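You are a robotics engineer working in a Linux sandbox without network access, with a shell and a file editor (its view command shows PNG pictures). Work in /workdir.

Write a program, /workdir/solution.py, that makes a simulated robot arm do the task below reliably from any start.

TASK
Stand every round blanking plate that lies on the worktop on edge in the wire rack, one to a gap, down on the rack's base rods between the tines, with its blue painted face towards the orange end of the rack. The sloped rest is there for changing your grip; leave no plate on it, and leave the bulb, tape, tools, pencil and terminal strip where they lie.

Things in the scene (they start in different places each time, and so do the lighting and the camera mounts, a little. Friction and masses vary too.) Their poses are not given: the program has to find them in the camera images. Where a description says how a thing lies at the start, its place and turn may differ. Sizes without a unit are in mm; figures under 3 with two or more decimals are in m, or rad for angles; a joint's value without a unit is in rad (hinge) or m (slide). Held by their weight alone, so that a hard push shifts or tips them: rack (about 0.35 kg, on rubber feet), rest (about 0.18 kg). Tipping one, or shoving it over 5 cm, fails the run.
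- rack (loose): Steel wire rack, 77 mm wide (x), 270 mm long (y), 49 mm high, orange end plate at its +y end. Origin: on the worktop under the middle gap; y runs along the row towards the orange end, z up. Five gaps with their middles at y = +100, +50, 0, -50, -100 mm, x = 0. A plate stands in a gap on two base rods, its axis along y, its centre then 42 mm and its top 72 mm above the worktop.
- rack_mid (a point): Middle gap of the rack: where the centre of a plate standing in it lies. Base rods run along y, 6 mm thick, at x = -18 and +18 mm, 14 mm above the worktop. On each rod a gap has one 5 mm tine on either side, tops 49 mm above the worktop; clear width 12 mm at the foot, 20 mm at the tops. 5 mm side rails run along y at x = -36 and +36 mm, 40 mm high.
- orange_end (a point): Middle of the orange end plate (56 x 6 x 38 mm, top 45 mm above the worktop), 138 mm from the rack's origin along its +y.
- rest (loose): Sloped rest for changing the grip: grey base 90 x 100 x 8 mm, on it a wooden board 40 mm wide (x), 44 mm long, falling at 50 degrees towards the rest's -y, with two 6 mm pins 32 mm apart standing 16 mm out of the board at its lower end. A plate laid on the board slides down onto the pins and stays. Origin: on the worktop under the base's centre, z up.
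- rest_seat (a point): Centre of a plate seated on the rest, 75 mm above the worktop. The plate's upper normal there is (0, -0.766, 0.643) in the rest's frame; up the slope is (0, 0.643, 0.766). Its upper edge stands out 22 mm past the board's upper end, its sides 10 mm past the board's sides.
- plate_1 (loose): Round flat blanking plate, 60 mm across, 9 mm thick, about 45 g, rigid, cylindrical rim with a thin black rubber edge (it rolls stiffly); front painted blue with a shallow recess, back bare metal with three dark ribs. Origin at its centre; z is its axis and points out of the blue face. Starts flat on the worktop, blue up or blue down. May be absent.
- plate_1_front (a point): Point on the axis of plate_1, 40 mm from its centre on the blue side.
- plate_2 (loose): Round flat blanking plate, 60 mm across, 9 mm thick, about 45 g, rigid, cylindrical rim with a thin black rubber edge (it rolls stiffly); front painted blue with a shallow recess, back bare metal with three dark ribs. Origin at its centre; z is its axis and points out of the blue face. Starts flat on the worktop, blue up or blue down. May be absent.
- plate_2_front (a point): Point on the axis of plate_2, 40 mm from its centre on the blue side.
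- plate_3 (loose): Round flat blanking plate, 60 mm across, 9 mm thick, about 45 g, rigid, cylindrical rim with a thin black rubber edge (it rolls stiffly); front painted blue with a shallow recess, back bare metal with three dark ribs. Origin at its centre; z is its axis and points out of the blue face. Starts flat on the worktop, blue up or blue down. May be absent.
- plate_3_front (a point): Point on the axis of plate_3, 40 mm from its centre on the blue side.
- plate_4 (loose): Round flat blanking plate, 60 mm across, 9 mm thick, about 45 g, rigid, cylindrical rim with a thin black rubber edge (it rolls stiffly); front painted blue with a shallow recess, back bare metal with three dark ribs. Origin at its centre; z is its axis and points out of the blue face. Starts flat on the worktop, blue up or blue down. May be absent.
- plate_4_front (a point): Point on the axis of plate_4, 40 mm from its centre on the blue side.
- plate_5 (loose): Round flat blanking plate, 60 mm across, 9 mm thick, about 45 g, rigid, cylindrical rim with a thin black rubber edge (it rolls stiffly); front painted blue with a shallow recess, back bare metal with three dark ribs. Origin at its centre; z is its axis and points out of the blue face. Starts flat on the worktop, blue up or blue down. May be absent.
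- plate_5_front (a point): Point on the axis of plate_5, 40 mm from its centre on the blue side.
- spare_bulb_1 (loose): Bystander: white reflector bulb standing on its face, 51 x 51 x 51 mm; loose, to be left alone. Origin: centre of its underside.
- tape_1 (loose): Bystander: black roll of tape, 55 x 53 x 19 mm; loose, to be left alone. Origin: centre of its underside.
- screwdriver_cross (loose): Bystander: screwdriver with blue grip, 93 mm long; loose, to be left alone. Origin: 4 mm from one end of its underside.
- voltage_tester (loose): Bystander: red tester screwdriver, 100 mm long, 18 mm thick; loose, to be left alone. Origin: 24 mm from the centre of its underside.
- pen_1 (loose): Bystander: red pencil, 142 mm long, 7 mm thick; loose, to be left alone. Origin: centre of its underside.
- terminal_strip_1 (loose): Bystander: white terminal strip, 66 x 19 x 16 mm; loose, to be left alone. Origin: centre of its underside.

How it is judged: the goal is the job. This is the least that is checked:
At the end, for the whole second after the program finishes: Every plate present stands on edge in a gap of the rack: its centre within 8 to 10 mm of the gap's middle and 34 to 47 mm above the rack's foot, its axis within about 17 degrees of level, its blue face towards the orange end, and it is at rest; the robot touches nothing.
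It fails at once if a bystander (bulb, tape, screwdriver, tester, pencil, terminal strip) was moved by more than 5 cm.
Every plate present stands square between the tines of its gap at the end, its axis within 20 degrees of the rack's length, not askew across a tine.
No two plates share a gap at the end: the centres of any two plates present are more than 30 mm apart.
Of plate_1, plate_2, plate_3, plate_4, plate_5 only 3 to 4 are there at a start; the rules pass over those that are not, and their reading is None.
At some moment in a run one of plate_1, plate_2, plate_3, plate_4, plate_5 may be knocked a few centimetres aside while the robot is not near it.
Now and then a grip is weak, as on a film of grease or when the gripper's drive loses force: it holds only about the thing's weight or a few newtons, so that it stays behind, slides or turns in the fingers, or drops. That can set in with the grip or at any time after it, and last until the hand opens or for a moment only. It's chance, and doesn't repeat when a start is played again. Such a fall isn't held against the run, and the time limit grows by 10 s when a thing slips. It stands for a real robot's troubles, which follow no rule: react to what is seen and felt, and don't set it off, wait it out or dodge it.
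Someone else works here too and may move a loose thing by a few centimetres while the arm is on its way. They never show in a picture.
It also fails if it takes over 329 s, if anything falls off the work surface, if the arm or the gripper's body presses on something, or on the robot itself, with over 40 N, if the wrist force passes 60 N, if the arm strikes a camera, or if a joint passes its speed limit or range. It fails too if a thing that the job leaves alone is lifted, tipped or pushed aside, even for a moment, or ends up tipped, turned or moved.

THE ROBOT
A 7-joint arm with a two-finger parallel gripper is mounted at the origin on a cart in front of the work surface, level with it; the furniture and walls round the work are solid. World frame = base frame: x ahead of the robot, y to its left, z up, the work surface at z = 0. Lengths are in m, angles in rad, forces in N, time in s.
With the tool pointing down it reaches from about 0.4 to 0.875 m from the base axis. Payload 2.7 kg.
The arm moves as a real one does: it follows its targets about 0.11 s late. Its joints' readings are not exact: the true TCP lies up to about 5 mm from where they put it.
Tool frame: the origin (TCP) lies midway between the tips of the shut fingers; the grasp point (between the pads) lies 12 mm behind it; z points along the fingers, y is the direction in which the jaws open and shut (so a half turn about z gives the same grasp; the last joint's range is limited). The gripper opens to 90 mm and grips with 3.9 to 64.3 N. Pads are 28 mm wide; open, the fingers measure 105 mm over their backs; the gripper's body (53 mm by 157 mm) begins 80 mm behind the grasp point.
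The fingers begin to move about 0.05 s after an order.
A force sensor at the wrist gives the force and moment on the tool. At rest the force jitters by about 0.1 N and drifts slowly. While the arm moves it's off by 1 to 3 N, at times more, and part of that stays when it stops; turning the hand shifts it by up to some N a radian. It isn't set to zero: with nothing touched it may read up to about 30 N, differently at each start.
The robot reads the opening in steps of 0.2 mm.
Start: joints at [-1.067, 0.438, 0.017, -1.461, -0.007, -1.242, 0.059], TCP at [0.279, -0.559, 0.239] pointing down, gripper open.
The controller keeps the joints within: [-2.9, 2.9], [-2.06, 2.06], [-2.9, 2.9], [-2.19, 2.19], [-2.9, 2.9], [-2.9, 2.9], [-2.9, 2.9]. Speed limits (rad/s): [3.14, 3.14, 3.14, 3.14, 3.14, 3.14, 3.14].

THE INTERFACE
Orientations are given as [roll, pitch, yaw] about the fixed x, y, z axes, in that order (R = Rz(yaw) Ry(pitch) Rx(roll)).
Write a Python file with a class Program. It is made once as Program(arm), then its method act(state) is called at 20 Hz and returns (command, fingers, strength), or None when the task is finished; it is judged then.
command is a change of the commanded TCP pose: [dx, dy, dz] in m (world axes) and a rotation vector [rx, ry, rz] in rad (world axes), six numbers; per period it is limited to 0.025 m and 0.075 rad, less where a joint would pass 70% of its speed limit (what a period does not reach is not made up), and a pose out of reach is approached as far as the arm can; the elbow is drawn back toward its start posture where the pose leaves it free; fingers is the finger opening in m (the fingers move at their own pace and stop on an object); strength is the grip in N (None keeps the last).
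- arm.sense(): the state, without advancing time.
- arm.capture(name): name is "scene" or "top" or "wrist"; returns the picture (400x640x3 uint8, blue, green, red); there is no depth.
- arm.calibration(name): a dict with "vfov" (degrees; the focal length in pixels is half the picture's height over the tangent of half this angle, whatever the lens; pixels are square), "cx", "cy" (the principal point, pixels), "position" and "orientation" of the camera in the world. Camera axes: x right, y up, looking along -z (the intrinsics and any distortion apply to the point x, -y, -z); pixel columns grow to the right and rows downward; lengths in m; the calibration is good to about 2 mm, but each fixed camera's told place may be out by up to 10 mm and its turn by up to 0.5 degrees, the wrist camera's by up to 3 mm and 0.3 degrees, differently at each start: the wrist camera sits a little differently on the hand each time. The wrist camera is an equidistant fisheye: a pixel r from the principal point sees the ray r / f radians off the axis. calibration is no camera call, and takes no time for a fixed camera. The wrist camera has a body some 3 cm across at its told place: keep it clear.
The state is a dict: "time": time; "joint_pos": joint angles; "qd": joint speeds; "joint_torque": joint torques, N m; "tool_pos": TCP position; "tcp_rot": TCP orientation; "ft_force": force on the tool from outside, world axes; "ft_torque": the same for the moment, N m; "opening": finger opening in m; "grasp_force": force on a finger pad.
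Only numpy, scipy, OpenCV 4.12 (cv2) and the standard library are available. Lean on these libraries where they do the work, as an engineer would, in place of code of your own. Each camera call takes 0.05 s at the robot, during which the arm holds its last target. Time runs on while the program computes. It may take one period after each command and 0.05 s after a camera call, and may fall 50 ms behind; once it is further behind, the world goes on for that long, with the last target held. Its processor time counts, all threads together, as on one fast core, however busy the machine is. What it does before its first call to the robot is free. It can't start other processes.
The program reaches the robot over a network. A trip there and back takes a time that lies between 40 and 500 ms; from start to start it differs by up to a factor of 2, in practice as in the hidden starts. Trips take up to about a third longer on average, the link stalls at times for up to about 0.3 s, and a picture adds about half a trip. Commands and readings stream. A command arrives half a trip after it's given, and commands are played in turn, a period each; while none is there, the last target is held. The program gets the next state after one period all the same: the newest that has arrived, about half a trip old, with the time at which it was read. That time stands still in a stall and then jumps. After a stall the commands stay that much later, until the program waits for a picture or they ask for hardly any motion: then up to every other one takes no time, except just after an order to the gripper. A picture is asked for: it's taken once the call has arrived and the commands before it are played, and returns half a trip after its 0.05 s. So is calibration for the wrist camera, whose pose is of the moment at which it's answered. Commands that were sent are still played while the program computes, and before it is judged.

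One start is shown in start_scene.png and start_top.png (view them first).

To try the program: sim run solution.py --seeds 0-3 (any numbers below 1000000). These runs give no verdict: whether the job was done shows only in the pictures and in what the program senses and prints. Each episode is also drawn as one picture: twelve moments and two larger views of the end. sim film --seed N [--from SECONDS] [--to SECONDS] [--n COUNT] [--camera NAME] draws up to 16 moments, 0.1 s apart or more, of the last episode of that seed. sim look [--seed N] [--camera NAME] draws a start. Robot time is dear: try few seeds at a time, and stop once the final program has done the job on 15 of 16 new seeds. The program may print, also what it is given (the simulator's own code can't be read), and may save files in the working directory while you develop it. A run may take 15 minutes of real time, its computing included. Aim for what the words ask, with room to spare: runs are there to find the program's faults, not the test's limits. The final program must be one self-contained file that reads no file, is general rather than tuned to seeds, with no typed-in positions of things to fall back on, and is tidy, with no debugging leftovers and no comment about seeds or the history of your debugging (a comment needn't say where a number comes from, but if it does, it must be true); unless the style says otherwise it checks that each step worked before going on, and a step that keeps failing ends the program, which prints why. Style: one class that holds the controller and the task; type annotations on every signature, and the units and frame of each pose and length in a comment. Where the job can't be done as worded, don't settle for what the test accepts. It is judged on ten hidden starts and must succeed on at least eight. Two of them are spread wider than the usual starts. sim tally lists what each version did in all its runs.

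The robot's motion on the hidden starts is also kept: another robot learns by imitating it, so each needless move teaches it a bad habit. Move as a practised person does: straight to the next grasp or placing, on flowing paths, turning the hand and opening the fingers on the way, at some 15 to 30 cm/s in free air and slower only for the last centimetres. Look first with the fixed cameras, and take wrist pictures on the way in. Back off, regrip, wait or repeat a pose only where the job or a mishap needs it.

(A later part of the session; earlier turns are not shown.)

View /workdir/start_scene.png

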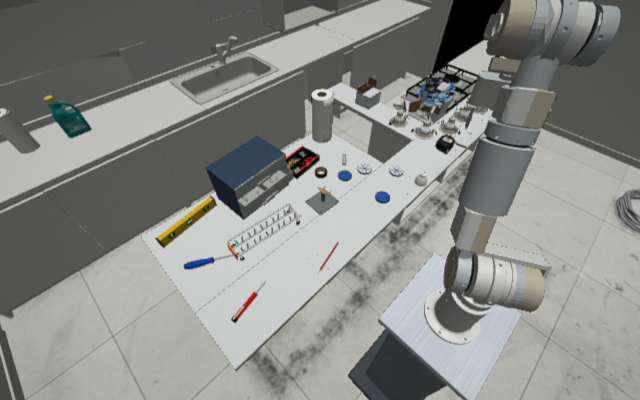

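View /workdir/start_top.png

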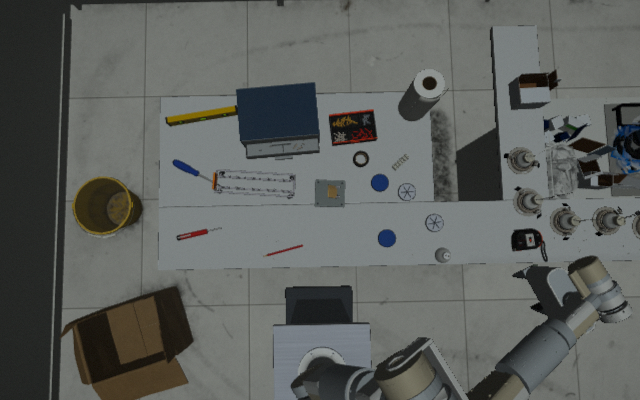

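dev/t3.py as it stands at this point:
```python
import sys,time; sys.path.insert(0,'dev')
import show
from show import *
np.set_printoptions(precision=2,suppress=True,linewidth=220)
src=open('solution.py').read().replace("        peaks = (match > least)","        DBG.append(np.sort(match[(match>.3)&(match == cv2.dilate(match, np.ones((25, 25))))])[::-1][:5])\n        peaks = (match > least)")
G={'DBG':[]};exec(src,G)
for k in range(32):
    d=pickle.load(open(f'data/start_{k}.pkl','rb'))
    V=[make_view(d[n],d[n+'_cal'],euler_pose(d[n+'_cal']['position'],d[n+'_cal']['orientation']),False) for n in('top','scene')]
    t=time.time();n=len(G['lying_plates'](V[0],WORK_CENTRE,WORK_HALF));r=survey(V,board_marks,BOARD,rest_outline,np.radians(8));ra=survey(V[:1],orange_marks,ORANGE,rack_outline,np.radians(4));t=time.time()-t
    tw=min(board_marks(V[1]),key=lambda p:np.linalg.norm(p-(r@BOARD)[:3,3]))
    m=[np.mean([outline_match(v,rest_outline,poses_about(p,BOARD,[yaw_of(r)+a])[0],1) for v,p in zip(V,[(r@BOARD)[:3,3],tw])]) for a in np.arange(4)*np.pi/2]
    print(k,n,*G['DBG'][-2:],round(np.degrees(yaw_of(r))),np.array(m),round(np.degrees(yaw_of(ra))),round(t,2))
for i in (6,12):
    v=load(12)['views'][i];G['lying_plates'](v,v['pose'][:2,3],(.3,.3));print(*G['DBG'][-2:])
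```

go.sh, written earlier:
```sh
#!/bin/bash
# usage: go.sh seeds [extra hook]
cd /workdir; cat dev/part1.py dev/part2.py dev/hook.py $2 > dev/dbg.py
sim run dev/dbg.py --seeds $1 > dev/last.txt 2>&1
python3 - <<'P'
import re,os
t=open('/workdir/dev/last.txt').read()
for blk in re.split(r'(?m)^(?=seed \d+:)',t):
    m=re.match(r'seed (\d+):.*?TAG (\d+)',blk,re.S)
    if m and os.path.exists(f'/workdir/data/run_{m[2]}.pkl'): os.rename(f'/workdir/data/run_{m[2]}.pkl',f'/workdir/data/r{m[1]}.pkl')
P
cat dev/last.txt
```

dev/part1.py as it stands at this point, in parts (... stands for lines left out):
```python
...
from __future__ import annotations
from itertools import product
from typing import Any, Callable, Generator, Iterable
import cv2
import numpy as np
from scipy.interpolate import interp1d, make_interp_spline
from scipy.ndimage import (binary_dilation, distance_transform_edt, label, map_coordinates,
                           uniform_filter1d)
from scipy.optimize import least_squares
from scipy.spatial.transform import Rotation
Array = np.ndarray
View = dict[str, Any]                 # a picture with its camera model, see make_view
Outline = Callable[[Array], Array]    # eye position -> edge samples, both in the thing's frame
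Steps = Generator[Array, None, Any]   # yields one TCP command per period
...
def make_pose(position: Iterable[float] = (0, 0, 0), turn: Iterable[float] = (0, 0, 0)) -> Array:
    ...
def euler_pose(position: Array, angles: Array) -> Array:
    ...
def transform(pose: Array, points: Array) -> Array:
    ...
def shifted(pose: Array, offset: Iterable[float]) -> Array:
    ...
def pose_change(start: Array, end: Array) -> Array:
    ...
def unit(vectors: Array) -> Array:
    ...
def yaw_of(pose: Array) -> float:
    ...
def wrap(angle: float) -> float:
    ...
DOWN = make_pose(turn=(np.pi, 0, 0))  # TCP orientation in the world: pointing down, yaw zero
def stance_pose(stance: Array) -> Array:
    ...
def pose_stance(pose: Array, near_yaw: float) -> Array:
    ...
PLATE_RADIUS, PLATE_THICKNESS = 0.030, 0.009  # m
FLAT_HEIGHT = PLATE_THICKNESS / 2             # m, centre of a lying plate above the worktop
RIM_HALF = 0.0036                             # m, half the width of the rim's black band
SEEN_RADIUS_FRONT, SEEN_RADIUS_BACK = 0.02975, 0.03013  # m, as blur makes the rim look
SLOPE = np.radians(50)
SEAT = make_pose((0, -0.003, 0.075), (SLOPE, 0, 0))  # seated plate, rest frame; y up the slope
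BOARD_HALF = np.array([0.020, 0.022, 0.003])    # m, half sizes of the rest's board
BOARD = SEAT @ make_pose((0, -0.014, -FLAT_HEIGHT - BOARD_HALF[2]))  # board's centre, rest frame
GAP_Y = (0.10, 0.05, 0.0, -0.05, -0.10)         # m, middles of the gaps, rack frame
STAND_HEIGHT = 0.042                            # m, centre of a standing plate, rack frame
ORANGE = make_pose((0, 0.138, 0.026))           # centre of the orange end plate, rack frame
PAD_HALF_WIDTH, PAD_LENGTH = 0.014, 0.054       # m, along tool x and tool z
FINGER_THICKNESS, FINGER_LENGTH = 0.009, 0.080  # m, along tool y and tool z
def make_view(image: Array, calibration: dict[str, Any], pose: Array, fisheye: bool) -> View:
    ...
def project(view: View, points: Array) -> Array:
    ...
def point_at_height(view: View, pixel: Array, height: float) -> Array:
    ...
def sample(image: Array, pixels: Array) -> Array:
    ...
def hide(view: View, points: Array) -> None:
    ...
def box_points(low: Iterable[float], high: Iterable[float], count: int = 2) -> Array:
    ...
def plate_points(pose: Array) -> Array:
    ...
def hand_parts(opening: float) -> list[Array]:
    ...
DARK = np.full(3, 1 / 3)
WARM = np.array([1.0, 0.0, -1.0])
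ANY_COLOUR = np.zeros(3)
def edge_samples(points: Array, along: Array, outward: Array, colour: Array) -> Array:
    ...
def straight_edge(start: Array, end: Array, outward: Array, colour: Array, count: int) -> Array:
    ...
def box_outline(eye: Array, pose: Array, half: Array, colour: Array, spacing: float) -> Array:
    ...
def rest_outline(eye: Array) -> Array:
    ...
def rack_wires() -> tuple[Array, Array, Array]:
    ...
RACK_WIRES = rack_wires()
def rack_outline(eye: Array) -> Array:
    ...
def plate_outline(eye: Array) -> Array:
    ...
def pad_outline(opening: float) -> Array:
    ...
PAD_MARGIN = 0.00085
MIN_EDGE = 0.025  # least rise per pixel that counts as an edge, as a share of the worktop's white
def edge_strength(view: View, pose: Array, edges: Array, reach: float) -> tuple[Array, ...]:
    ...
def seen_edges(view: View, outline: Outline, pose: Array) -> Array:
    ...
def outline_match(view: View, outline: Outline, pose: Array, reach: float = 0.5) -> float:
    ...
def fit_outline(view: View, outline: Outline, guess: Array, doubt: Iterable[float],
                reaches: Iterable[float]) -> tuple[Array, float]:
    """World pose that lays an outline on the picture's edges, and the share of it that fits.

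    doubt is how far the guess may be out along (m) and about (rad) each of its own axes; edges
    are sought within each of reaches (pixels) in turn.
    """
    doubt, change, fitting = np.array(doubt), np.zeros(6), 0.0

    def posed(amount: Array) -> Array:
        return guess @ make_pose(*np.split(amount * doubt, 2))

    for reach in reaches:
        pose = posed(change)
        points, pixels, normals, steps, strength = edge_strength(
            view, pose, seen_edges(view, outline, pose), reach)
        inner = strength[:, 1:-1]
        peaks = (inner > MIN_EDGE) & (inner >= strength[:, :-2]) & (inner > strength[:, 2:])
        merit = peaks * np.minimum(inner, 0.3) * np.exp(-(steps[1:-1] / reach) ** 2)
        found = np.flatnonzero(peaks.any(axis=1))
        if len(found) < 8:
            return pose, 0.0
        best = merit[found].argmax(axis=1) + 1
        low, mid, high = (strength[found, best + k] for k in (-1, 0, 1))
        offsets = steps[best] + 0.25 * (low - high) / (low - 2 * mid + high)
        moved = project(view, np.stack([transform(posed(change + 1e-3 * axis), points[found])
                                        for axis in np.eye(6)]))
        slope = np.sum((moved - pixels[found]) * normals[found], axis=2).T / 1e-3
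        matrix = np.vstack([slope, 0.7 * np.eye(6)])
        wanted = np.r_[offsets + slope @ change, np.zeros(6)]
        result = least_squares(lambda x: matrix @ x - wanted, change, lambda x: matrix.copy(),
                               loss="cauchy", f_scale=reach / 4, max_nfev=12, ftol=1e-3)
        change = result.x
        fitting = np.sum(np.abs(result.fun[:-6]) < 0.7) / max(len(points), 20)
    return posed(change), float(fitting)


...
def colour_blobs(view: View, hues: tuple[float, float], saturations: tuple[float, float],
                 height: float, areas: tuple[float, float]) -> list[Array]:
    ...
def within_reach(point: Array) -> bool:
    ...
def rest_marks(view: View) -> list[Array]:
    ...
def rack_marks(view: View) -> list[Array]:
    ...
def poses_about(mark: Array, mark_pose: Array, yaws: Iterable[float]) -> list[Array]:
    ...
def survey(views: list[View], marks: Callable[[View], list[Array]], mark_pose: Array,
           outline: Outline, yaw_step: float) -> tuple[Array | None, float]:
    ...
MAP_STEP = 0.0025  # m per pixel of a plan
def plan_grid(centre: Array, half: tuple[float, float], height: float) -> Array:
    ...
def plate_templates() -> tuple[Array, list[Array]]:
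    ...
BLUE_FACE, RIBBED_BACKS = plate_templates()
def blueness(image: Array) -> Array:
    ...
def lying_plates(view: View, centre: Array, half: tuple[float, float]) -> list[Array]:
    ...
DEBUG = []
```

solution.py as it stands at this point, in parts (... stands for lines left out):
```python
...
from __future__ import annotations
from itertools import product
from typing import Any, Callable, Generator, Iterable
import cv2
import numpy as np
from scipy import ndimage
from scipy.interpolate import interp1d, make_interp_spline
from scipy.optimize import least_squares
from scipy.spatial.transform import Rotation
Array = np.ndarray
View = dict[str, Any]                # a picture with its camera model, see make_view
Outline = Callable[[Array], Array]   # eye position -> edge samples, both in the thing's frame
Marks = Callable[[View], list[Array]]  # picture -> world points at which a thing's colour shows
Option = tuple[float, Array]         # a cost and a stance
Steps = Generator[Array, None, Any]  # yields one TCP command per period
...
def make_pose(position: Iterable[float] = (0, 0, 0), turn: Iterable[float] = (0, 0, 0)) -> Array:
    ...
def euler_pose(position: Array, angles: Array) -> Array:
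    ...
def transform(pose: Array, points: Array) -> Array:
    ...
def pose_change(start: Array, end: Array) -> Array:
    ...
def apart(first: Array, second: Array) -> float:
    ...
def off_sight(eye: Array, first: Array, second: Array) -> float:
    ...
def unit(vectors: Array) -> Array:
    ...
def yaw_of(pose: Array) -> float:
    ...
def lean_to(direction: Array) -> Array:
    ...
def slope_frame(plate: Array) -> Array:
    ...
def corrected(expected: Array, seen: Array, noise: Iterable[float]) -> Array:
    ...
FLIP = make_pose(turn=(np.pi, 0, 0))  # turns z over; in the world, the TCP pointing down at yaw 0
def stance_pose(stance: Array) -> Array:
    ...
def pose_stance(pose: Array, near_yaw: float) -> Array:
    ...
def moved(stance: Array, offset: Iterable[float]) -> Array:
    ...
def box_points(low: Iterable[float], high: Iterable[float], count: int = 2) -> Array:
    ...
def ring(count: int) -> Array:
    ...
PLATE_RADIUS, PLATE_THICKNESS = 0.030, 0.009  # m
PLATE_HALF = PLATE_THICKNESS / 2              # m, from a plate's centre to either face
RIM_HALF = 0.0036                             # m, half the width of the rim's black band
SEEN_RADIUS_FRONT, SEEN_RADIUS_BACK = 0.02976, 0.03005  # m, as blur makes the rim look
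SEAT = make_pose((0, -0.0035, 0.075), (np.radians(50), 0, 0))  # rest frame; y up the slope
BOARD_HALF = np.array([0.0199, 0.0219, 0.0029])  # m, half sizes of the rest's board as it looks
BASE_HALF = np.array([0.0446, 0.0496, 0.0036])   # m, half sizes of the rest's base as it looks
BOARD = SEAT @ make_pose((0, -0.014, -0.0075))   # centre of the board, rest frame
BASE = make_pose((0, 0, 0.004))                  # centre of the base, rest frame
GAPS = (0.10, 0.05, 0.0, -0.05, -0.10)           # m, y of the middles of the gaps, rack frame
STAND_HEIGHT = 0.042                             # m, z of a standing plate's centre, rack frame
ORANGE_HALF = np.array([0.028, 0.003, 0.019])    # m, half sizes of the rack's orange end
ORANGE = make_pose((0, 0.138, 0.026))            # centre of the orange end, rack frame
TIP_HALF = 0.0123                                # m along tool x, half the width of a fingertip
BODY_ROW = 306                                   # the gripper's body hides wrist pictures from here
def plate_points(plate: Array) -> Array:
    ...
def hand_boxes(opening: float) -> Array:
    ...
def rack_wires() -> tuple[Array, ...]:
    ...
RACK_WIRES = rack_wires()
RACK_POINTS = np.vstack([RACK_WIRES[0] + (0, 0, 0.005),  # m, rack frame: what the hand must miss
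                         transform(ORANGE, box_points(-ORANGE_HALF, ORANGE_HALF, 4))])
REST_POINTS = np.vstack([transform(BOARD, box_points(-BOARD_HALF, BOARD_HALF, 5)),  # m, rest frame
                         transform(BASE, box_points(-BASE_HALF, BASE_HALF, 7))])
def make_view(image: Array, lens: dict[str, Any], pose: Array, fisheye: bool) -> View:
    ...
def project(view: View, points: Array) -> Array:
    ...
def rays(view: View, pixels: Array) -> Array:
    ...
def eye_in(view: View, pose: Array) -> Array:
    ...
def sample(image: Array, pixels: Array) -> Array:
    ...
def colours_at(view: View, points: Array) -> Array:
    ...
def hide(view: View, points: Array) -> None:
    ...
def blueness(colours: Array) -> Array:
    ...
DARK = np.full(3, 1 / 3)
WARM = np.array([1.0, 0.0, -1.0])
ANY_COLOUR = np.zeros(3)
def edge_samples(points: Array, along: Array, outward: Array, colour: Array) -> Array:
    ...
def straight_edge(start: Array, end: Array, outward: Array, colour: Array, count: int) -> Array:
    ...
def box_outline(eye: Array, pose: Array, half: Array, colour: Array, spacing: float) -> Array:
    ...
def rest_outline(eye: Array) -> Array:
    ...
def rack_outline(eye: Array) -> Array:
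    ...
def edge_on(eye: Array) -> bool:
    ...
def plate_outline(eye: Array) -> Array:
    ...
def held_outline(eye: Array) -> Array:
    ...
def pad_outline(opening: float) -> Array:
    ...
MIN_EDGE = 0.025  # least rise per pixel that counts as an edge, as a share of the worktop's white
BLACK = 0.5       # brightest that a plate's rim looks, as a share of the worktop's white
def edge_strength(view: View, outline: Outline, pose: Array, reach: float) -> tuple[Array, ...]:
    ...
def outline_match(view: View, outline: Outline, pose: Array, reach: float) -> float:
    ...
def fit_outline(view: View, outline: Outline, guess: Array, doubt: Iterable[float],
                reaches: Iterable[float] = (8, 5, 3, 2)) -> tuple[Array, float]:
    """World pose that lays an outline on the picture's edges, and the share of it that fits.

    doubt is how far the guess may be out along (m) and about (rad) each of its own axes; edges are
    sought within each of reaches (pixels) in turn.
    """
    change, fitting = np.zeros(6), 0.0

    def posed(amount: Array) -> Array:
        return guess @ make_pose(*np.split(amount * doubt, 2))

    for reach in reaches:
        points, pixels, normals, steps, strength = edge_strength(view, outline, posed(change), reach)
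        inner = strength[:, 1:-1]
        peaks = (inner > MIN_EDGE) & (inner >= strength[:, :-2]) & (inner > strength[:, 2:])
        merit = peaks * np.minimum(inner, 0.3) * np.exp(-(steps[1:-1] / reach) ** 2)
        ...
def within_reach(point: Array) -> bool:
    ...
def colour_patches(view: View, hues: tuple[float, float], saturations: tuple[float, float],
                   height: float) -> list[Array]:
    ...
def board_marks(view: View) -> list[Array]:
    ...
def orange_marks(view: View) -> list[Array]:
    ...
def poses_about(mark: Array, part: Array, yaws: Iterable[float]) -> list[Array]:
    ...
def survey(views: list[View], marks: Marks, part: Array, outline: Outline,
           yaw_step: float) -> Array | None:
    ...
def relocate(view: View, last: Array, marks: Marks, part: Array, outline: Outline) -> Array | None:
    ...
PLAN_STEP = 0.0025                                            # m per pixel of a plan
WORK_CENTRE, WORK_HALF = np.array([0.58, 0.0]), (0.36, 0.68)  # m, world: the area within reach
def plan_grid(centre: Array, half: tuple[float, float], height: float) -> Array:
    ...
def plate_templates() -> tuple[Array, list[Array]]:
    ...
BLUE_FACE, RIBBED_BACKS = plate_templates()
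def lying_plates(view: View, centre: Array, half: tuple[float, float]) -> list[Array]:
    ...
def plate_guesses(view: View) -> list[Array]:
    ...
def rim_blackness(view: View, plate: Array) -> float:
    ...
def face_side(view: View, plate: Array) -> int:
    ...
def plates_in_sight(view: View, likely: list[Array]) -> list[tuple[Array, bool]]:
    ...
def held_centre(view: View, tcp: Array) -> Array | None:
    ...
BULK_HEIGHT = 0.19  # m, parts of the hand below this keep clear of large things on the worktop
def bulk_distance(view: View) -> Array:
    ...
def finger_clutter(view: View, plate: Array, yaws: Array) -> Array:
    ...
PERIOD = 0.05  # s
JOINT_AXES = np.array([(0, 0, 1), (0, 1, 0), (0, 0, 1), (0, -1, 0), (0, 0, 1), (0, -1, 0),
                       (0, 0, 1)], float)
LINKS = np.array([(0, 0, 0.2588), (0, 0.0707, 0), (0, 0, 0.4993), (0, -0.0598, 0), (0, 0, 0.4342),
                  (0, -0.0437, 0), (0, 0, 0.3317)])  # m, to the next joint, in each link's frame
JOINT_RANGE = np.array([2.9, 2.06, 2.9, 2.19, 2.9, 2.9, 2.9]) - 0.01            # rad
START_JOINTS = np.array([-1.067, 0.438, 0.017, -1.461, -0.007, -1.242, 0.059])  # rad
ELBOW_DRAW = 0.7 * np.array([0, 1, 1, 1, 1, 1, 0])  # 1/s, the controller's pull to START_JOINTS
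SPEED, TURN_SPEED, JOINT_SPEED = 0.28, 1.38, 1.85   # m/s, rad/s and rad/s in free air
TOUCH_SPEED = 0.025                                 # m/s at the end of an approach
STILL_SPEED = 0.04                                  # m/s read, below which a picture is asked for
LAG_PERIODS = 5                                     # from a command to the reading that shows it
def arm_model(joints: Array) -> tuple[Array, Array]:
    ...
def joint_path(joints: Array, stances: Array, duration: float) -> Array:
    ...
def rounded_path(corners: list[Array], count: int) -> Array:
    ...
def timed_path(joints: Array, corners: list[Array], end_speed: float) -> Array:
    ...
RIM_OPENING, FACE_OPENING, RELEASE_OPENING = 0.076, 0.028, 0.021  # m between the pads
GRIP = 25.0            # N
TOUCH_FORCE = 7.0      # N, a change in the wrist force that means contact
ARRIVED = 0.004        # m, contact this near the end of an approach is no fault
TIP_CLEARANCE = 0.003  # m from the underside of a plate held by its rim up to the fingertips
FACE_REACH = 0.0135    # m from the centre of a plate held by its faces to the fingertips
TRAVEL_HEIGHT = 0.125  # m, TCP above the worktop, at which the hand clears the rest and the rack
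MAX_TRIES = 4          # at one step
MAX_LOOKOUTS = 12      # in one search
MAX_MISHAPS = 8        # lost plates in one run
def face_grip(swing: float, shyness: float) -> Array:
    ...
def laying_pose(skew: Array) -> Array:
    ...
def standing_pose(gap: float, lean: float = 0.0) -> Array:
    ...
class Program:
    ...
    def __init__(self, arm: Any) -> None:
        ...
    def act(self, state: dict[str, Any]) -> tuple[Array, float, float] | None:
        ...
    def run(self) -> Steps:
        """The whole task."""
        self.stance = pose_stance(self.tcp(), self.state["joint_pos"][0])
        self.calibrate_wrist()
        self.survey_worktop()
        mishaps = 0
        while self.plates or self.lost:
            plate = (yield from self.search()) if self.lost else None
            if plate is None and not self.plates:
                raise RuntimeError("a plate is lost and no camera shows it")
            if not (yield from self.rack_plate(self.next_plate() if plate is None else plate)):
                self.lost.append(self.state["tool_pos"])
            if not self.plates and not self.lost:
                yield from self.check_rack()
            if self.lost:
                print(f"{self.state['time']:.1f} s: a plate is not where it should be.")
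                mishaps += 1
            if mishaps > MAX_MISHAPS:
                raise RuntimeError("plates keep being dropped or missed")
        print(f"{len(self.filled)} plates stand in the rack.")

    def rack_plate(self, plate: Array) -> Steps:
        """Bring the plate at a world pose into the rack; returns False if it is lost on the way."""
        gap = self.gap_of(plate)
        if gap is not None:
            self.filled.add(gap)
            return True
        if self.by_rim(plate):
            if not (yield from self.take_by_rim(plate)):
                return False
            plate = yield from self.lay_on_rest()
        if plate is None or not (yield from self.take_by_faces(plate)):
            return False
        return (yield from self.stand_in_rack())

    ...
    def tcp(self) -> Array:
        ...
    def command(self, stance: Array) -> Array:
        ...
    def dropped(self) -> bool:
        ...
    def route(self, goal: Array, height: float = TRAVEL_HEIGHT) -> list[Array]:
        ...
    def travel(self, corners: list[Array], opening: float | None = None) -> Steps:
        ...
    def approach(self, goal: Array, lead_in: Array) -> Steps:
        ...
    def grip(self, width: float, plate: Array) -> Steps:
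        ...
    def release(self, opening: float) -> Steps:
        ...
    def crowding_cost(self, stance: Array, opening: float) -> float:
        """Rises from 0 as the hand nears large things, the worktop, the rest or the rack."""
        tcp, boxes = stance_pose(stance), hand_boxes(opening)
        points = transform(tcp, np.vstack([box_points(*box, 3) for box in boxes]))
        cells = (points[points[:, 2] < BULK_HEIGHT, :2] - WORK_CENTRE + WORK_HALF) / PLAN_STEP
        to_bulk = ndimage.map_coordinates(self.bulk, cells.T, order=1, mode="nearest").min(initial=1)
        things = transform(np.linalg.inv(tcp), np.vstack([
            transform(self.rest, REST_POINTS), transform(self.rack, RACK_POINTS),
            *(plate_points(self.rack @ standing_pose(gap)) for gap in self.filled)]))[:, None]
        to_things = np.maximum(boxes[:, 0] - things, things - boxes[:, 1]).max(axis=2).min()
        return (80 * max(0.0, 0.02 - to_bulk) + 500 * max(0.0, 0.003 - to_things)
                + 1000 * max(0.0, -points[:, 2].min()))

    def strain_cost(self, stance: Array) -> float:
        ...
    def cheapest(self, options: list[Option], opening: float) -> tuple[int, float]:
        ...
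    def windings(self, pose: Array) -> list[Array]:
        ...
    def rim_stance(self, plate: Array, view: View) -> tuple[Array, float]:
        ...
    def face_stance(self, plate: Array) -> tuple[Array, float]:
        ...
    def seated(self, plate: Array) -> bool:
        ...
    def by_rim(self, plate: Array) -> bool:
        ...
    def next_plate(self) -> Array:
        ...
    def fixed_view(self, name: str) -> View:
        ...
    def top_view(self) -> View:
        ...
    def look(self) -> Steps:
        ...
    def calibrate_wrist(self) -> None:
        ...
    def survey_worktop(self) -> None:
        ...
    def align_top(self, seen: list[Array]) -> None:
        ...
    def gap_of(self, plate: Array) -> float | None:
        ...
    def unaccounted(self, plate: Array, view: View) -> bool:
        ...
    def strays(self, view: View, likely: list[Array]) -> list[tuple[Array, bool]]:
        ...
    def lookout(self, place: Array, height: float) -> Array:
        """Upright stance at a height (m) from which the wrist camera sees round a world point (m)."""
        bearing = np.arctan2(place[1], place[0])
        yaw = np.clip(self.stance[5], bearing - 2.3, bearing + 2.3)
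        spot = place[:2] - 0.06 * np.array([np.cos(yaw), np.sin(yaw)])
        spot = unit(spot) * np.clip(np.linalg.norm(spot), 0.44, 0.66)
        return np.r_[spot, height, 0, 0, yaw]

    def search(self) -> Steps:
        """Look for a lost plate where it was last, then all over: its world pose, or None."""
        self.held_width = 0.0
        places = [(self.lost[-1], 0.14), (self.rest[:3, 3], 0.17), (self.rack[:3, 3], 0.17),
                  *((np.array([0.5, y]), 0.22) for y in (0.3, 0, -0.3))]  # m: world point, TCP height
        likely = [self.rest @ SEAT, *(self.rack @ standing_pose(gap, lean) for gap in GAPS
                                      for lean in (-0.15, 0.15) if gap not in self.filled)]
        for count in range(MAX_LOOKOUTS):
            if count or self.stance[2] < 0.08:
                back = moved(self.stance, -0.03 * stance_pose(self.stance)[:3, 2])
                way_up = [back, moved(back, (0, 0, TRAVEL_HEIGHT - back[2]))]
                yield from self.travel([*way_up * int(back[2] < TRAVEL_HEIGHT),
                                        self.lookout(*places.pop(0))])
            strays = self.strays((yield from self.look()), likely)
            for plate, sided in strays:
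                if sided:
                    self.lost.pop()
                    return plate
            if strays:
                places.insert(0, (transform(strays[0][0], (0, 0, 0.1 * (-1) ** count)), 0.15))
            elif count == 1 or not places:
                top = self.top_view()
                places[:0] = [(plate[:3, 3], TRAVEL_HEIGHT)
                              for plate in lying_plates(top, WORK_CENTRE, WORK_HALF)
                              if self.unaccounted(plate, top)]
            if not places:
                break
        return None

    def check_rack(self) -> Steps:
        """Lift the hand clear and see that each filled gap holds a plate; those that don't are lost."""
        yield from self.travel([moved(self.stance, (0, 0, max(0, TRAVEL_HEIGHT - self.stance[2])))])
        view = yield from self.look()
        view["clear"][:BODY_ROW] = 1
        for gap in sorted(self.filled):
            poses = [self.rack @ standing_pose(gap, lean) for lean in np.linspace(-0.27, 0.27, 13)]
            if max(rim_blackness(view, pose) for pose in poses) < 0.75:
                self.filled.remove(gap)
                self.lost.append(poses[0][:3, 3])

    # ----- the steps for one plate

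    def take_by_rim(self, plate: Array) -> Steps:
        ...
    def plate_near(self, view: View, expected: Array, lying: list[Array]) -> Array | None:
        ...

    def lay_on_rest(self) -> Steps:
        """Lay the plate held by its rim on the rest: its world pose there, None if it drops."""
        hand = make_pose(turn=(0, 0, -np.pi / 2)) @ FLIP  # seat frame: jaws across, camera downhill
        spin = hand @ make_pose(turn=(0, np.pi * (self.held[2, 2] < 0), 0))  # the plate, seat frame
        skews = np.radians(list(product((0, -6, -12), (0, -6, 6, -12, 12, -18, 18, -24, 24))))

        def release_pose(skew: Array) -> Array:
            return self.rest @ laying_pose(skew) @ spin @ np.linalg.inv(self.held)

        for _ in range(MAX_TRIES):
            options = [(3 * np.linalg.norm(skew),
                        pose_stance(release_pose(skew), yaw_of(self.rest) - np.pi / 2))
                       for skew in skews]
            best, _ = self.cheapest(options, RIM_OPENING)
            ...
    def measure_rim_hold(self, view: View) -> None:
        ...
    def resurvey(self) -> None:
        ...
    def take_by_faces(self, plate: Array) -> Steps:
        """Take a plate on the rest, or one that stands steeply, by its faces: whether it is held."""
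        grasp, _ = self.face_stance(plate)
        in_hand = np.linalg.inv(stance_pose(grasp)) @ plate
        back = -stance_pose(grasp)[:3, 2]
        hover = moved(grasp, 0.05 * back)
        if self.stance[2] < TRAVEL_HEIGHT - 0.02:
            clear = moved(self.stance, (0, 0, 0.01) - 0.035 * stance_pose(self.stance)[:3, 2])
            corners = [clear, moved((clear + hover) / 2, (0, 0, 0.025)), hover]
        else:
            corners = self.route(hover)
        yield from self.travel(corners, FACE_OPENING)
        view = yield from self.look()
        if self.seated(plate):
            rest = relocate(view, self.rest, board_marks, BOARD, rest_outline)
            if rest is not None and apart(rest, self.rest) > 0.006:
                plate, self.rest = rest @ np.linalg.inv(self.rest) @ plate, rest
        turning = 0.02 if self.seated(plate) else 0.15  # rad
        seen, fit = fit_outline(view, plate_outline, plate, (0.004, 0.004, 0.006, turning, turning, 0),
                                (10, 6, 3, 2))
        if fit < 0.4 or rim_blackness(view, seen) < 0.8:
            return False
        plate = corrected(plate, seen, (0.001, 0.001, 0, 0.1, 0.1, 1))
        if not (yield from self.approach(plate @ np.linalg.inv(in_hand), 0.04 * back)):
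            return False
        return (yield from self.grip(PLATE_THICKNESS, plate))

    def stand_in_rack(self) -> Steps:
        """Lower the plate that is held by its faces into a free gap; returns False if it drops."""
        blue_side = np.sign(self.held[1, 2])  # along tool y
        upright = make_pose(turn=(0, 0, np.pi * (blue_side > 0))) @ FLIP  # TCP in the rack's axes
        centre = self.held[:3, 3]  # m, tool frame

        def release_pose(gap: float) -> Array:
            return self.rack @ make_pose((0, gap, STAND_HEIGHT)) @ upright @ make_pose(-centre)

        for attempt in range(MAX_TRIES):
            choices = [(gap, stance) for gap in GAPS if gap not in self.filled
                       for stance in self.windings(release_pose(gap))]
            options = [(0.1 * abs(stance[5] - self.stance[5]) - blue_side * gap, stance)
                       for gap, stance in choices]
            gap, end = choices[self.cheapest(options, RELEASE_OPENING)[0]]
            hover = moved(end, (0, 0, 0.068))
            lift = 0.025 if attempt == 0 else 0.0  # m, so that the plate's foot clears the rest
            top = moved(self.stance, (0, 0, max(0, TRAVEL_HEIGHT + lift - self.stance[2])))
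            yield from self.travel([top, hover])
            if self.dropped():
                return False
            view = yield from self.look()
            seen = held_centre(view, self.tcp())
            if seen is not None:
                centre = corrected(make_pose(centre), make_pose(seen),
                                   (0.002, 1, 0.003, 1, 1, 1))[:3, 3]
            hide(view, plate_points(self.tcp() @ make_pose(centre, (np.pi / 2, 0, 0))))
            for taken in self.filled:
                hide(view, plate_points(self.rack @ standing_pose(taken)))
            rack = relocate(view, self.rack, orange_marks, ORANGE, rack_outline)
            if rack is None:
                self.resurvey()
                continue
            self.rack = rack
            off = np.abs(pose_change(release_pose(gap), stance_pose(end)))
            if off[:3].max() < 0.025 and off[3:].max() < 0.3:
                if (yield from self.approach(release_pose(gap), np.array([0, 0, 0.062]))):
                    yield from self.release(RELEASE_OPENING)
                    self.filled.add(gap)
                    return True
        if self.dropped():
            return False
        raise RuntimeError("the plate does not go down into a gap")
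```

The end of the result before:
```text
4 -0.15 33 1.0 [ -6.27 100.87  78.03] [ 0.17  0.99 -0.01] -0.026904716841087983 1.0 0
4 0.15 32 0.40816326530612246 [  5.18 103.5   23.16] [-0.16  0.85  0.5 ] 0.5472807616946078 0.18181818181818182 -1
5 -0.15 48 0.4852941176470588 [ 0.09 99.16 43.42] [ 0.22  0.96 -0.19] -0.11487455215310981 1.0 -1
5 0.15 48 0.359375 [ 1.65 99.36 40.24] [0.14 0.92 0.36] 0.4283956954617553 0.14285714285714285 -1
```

```bash
cd /workdir && python3 - <<'E'
s=open('solution.py').read()
def rep(a,b):
    global s
    assert s.count(a)==1,a
    s=s.replace(a,b)
rep("np.clip(np.linalg.norm(spot), 0.44, 0.66)","np.clip(np.linalg.norm(spot), 0.44, 0.76)")
rep("""        centre = self.held[:3, 3]  # m, tool frame
""","""        centre = self.held[:3, 3]  # m, tool frame
        blocked: list[float] = []  # m, rack frame: the gaps in which the plate met something
""")
rep("""            options = [(0.1 * abs(stance[5] - self.stance[5]) - blue_side * gap, stance)
                       for gap, stance in choices]
""","""            options = [(0.1 * abs(stance[5] - self.stance[5]) - blue_side * gap
                        + blocked.count(gap), stance) for gap, stance in choices]
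""")
rep("""                    self.filled.add(gap)
                    return True
        if self.dropped():""","""                    self.filled.add(gap)
                    return True
                blocked.append(gap)
        if self.dropped():""")
open('solution.py','w').write(s)
E
dev/go.sh 0 dev/verb.py; sim tally | tail -3
```

```text
seed 0: ran (54.28 s, 0.41 s of it while the program computed)
  peaks (forces smoothed over 0.04 s; joint_speed as a share of its limit): {'wrist_N': 7.37, 'joint_speed': 0.48}
  printed:
    TAG 33035
    3.55 take_by_rim look#0 q=[ -46   72    9 -141   -7 -101   75] 
          closed t=5.15 w=58.9 err [0.2 0.1 0.6] dF [-0.5  0.1 -0.5] held [ 0.   0.  -0.9]
    8.06 lay_on_rest look#1 q=[ -37   58   29 -178   63 -130   80] 
          rest [476.7 123.4  -0.3] yaw 22.0 moved 6.3
          opened t=9.45 w=72.9 err [-1.8 -0.8  0. ] dF [-0.3 -0.4  0.6] held [-0.2  0.  -0.9]
    11.99 take_by_faces look#2 q=[  69   46   12 -202  -77 -114   93] 
          rest [476.4 123.9   2.8] yaw 22.3 moved 3.2
          closed t=13.49 w=9.0 err [-1.8 -1.3 -0.3] dF [-1.1  0.2 -0.4] held [ 2.2  0.  12.9]
    16.52 stand_in_rack look#3 q=[  47   58   43 -154  -26 -108 -197] 
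          rack [476.9 335.8  -0. ] yaw -13.7 moved 11.2
          opened t=17.97 w=18.1 err [-2.  -1.6 -1.2] dF [-0.2 -0.3  0.1] held [ 2.2  0.  12.9]
    21.73 take_by_rim look#4 q=[  27   69  -35 -157   27  -93   25] 
          closed t=23.32 w=59.1 err [-1.4 -0.2 -1. ] dF [-0.4  0.1 -0.3] held [ 1.2  0.  -2.5]
    25.38 lay_on_rest look#5 q=[ -19   61    4 -172   71 -140   69] 
          rest [476.2 123.7  -0. ] yaw 22.0 moved 0.6
          opened t=26.78 w=73.5 err [ 0.  -0.1 -0.3] dF [ 0.2 -0.6  0.5] held [ 1.2  0.  -2.5]
    29.61 take_by_faces look#6 q=[  77   47    2 -200  -73 -112   89] 
          rest [474.5 124.    1.5] yaw 22.0 moved 2.3
          closed t=31.26 w=9.0 err [-1.5 -1.5 -0. ] dF [0.9 0.3 2. ] held [ 1.9  0.  12.9]
    34.51 stand_in_rack look#7 q=[  46   50   35 -167  -20 -101 -202] 
          rack [476.2 336.6   0.5] yaw -13.6 moved 1.1
          opened t=35.96 w=18.7 err [-2.5 -2.  -0.9] dF [-0.4 -0.1  0.3] held [ 1.9  0.  12.9]
    39.17 take_by_rim look#8 q=[  29   54  -38 -184   27  -81  -34] 
          closed t=40.77 w=59.1 err [-0.9 -0.5 -1.3] dF [-0.5 -0.2  6.1] held [ 1.   0.  -2.8]
    43.08 lay_on_rest look#9 q=[ -13   63   -5 -171   75 -142   66] 
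          rest [477.1 124.4   0.4] yaw 21.8 moved 1.3
          opened t=44.58 w=73.9 err [-0.8 -0.  -0.5] dF [-0.3  0.1 -0. ] held [ 1.4  0.  -2.8]
    47.27 take_by_faces look#10 q=[  78   48    1 -199  -73 -112   89] 
          rest [476.  124.4   2.5] yaw 22.0 moved 2.3
          closed t=48.77 w=9.0 err [-1.6 -1.3 -0.5] dF [ 0.4  0.1 -0.1] held [ 1.9  0.  12.8]
    50.43 stand_in_rack look#11 q=[  60   36   -6 -189    2  -90   77] 
          rack [476.  338.4   1.9] yaw -13.5 moved 2.3
          opened t=51.88 w=18.1 err [ 0.2 -0.1  1.1] dF [ 0.3 -0.3  0.6] held [ 1.9  0.  12.8]
    52.94 check_rack look#12 q=[  61   36   -6 -188    3  -90   76] 
    3 plates stand in the rack.
seed 0 drawn, picture: /workdir/pics/film_51_0.png
1 run
version 11, dev/dbg.py: 2 runs, on seeds 12,15; peak wrist force 18 N, highest fall 54 mm, largest shift of a thing to be left alone 2 mm
version 12, dev/dbg.py: 1 runs, on seeds 0; peak wrist force 7 N, highest fall 1 mm, largest shift of a thing to be left alone 0 mm
The program as it stands hasn't run.
```

```bash
cd /workdir && cat > dev/idle.py <<'E'
import numpy as np
class Program:
    def __init__(s,arm): pass
    def act(s,st): return None if st['time']>12 else (np.zeros(6),.09,None)
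E
sim run dev/idle.py --seeds 12,15 | grep -v drawn; sim tally | tail -2
awk 'length>100{print FILENAME": "FNR": "length}' solution.py; python3 -m pyflakes solution.py 2>&1 | head; wc -l solution.py
```

```text
seed 12: ran (13.38 s)
  peaks (forces smoothed over 0.04 s; joint_speed as a share of its limit): {'wrist_N': 0.02, 'joint_speed': 0.0}
seed 15: ran (13.38 s)
  peaks (forces smoothed over 0.04 s; joint_speed as a share of its limit): {'wrist_N': 0.02, 'joint_speed': 0.0}
2 run
version 13, dev/idle.py: 2 runs, on seeds 12,15; peak wrist force 0 N, highest fall 0 mm, largest shift of a thing to be left alone 0 mm
The program as it stands hasn't run.
solution.py: 67: 101
solution.py: 162: 101
solution.py: 273: 102
solution.py: 389: 101
solution.py: 470: 101
solution.py: 536: 102
solution.py: 540: 103
solution.py: 552: 101
solution.py: 638: 101
solution.py: 643: 101
solution.py: 772: 101
solution.py: 780: 102
solution.py: 800: 102
solution.py: 953: 101
solution.py: 971: 102
solution.py: 985: 101
solution.py: 997: 102
solution.py: 1092: 103
solution.py: 1113: 101
solution.py: 1132: 102
solution.py: 1143: 102
solution.py: 1169: 104
solution.py: 1276: 101
solution.py: 1293: 103
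1346 solution.py
```

```bash
cd /workdir && sim film --seed 8 --camera top --n 2; sim film --seed 31 --camera top --n 2; python3 -c "
import cv2,glob,os
for f in sorted(glob.glob('pics/*'),key=os.path.getmtime)[-2:]: print(f,cv2.imread(f).shape)"
```

```text
picture: /workdir/pics/part_0_8.png
picture: /workdir/pics/part_1_31.png
pics/part_0_8.png (450, 1200, 3)
pics/part_1_31.png (450, 1200, 3)
```

```bash
cd /workdir && python3 -c "
import cv2,numpy as np
o=[]
for f in ('pics/part_0_8.png','pics/part_1_31.png'):
    a=cv2.imread(f); l,r=a[:,:600],a[:,600:]
    d=np.clip(128+3*(r.astype(int)-l),0,255).astype(np.uint8)
    o.append(np.hstack([cv2.resize(x[90:330,80:520],None,fx=2,fy=2) for x in (r,d)]))
cv2.imwrite('m.png',np.vstack(o))"
```

View /workdir/m.png

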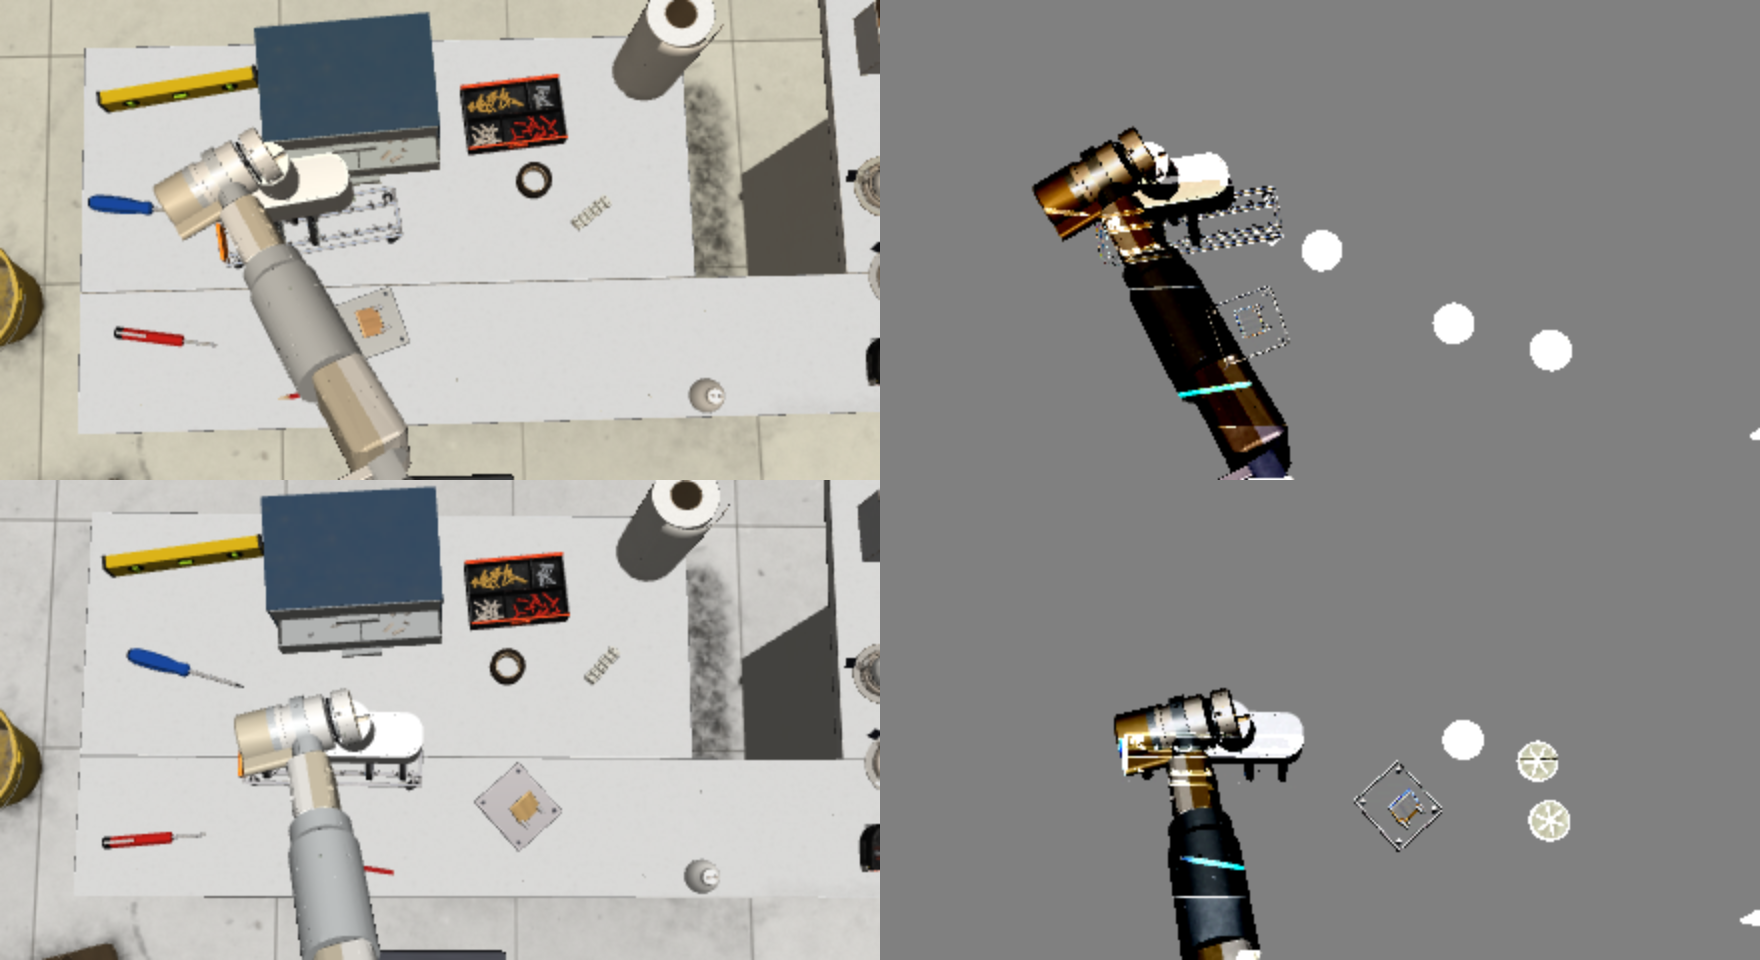

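```bash
cd /workdir && awk 'length>100{print FNR": "$0}' solution.py; python3 - <<'E'
import ast,re
src=open('/workdir/solution.py').read()
t=ast.parse(src)
names=[n.name for n in ast.walk(t) if isinstance(n,ast.FunctionDef)]+[x.id for n in t.body if isinstance(n,ast.Assign) for tg in n.targets for x in ast.walk(tg) if isinstance(x,ast.Name)]+[a.name for n in t.body if isinstance(n,(ast.Import,ast.ImportFrom)) for a in n.names]
print('unused',[n for n in names if len(re.findall(r'\b'+n+r'\b',src))<2])
for n in ast.walk(t):
    if isinstance(n,ast.FunctionDef):
        if n.returns is None or any(a.annotation is None and a.arg!='self' for a in n.args.args): print('annot',n.name)
        if not ast.get_docstring(n): print('nodoc',n.name)
E
```

```text
67:     """Distance (m) of the second pose's origin from the line from an eye (m) through the first's."""
162:     """Low and high corners (m, tool frame) of the fingers, their slides, the body and the camera."""
273:     """Silhouette, sampled at a spacing (m), of a box with half sizes (m) posed in the eye's frame."""
389:         points, pixels, normals, steps, strength = edge_strength(view, outline, posed(change), reach)
470:     """World pose, in a wrist picture, of the rest or the rack that was at last; None if not seen."""
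536:     """World poses, z towards the camera, of plates that would explain the picture's round patches."""
540:     thick = [cv2.morphologyEx(mask.astype(np.uint8), cv2.MORPH_OPEN, np.ones((4, 4))) for mask in dark]
552:             middle, sides, angle = cv2.minAreaRect((local[:, :2] / -local[:, 2:]).astype(np.float32))
638:     dark, grey = (cv2.morphologyEx((shade < level).astype(np.uint8), cv2.MORPH_OPEN, np.ones((5, 5)))
643:     return PLAN_STEP * (ndimage.distance_transform_edt(~bulk) - ndimage.distance_transform_edt(bulk))
772:     """Pose, in the rest's frame, in which a plate is let go, skewed (rad about x, y) to the seat."""
780:     """Pose, in the rack's frame, of a plate that stands in a gap (m) and leans (rad) on the tines."""
800:         self.top_fix: Array | None = None   # world shift that makes the top camera agree with the arm
953:         to_bulk = ndimage.map_coordinates(self.bulk, cells.T, order=1, mode="nearest").min(initial=1)
971:         """Index and whole cost of the best option, counting crowding at an opening (m) and strain."""
985:         """The stances of a world TCP pose whose yaw the last joint may reach, turning either way."""
997:         trips = [[np.linalg.norm(tips[:2] - place[:2]) / SPEED]  # s, here to there and on to the rest
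1092:         """Shift all that the top camera gave to suit the world poses of waiting plates seen nearby."""
1113:         waiting = plate[2, 3] < PLATE_THICKNESS and any(apart(plate, p) < 0.025 for p in self.plates)
1132:         """Upright stance at a height (m) from which the wrist camera sees round a world point (m)."""
1143:                   *((np.array([0.5, y]), 0.22) for y in (0.3, 0, -0.3))]  # m: world point, TCP height
1169:         """Lift the hand clear and see that each filled gap holds a plate; those that don't are lost."""
1276:         """Take a plate on the rest, or one that stands steeply, by its faces: whether it is held."""
1293:         seen, fit = fit_outline(view, plate_outline, plate, (0.004, 0.004, 0.006, turning, turning, 0),
unused ['__init__', 'annotations', 'numpy']
nodoc posed
nodoc __init__
nodoc release_pose
nodoc release_pose
```

```bash
cd /workdir && python3 - <<'E'
s=open('solution.py').read()
def rep(a,b):
    global s
    assert s.count(a)==1,a
    s=s.replace(a,b)
rep("Distance (m) of the second pose's origin from the line from an eye (m) through the first's.","Distance (m) of the second pose from the line of sight from an eye (m) to the first.")
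rep("of the fingers, their slides, the body and the camera.","of the fingers, their slides, body and camera.")
rep("Silhouette, sampled at a spacing (m), of a box with half sizes (m) posed in the eye's frame.","Silhouette, sampled at a spacing (m), of a box of half sizes (m) posed in the eye's frame.")
rep("""        points, pixels, normals, steps, strength = edge_strength(view, outline, posed(change), reach)
""","""        pose = posed(change)
        points, pixels, normals, steps, strength = edge_strength(view, outline, pose, reach)
""")
rep("World pose, in a wrist picture, of the rest or the rack that was at last; None if not seen.","World pose of the rest or the rack, near its last one, in a wrist picture; None if unseen.")
rep("World poses, z towards the camera, of plates that would explain the picture's round patches.","World poses, z towards the camera, of plates that would explain the round patches seen.")
rep("""    thick = [cv2.morphologyEx(mask.astype(np.uint8), cv2.MORPH_OPEN, np.ones((4, 4))) for mask in dark]
""","""    thick = [cv2.morphologyEx(mask.astype(np.uint8), cv2.MORPH_OPEN, np.ones((4, 4)))
             for mask in dark]
""")
rep("cv2.minAreaRect((local[:, :2] / -local[:, 2:]).astype(np.float32))","cv2.minAreaRect(np.float32(local[:, :2] / -local[:, 2:]))")
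rep("cv2.morphologyEx((shade < level).astype(np.uint8), cv2.MORPH_OPEN, np.ones((5, 5)))","cv2.morphologyEx(np.uint8(shade < level), cv2.MORPH_OPEN, np.ones((5, 5)))")
rep("""    return PLAN_STEP * (ndimage.distance_transform_edt(~bulk) - ndimage.distance_transform_edt(bulk))
""","""    outside, inside = (ndimage.distance_transform_edt(mask) for mask in (~bulk, bulk))
    return PLAN_STEP * (outside - inside)
""")
rep("Pose, in the rest's frame, in which a plate is let go, skewed (rad about x, y) to the seat.","Pose (rest frame) in which a plate is let go, skewed (rad about x and y) to the seat.")
rep("Pose, in the rack's frame, of a plate that stands in a gap (m) and leans (rad) on the tines.","Pose (rack frame) of a plate that stands in a gap (m) and leans (rad) on the tines.")
rep("# world shift that makes the top camera agree with the arm","# world shift that fits the top camera to the arm")
rep("""        to_bulk = ndimage.map_coordinates(self.bulk, cells.T, order=1, mode="nearest").min(initial=1)
""","""        to_bulk = ndimage.map_coordinates(self.bulk, cells.T, order=1, mode="nearest")
""")
rep("80 * max(0.0, 0.02 - to_bulk) + 500","80 * (0.02 - to_bulk.min(initial=0.02)) + 500")
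rep("Index and whole cost of the best option, counting crowding at an opening (m) and strain.","Index and cost of the best option, counting strain and crowding at an opening (m).")
rep("The stances of a world TCP pose whose yaw the last joint may reach, turning either way.","The stances of a world TCP pose that the last joint may reach, turning either way.")
rep("# s, here to there and on to the rest","# s, to the plate and to the rest")
rep("Shift all that the top camera gave to suit the world poses of waiting plates seen nearby.","Shift all that the top camera gave to suit the world poses of plates seen close up.")
rep("""        waiting = plate[2, 3] < PLATE_THICKNESS and any(apart(plate, p) < 0.025 for p in self.plates)
""","""        waiting = plate[2, 3] < PLATE_THICKNESS and any(
            apart(plate, other) < 0.025 for other in self.plates)
""")
rep("Upright stance at a height (m) from which the wrist camera sees round a world point (m).","Upright stance at a height (m) from which the wrist camera sees a world point (m).")
rep("""        places = [(self.lost[-1], 0.14), (self.rest[:3, 3], 0.17), (self.rack[:3, 3], 0.17),
                  *((np.array([0.5, y]), 0.22) for y in (0.3, 0, -0.3))]  # m: world point, TCP height
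""","""        places = [  # m: a world point to look at, and the TCP height to look from
            (self.lost[-1], 0.14), (self.rest[:3, 3], 0.17), (self.rack[:3, 3], 0.17),
            *((np.array([0.5, y]), 0.22) for y in (0.3, 0, -0.3))]
""")
rep('''    def check_rack(self) -> Steps:
        """Lift the hand clear and see that each filled gap holds a plate; those that don't are lost."""''','''    def check_result(self) -> Steps:
        """Lift the hand clear; see that each filled gap holds a plate and that none lies about."""''')
rep("self.check_rack()","self.check_result()")
rep("""                self.lost.append(poses[0][:3, 3])
""","""                self.lost.append(poses[0][:3, 3])
        if not self.lost:
            self.plates = lying_plates(self.top_view(), WORK_CENTRE, WORK_HALF)
""")
rep("Take a plate on the rest, or one that stands steeply, by its faces: whether it is held.","Take a seated or steep plate at a world pose by its faces: whether it is held.")
rep("""        turning = 0.02 if self.seated(plate) else 0.15  # rad
        seen, fit = fit_outline(view, plate_outline, plate, (0.004, 0.004, 0.006, turning, turning, 0),
                                (10, 6, 3, 2))
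""","""        tilt = 0.02 if self.seated(plate) else 0.15  # rad
        seen, fit = fit_outline(view, plate_outline, plate, (0.004, 0.004, 0.006, tilt, tilt, 0),
                                (10, 6, 3, 2))
""")
rep("""    def posed(amount: Array) -> Array:
""","""    def posed(amount: Array) -> Array:
        \"\"\"World pose of the guess, changed by some multiples of doubt.\"\"\"
""")
rep("""        def release_pose(skew: Array) -> Array:
""","""        def release_pose(skew: Array) -> Array:
            \"\"\"World pose of the TCP that lays the plate with a skew (rad), see laying_pose.\"\"\"
""")
rep("""        def release_pose(gap: float) -> Array:
""","""        def release_pose(gap: float) -> Array:
            \"\"\"World pose of the TCP that stands the plate in a gap (m, rack frame).\"\"\"
""")
open('solution.py','w').write(s)
E
sed -i "s/check_rack/check_result/g" dev/hook.py
awk 'length>100{print FNR": "$0}' solution.py; python3 dev/t3.py | tail -5
```

```text
29 3 [0.92 0.92 0.5  0.48 0.45] [0.75 0.34 0.33 0.33 0.33] -12 [0.97 0.59 0.59 0.64] -8 0.44
30 3 [0.93 0.93 0.49 0.48 0.39] [0.68 0.37 0.36 0.35 0.34] -28 [0.98 0.6  0.6  0.65] 4 0.43
31 3 [0.93 0.5  0.5  0.48 0.39] [0.73 0.67 0.35 0.33 0.33] -52 [0.96 0.68 0.65 0.69] 0 0.43
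[0.95 0.94 0.48] [0.82 0.34 0.33 0.32 0.3 ]
[0.52] [0.35]
```

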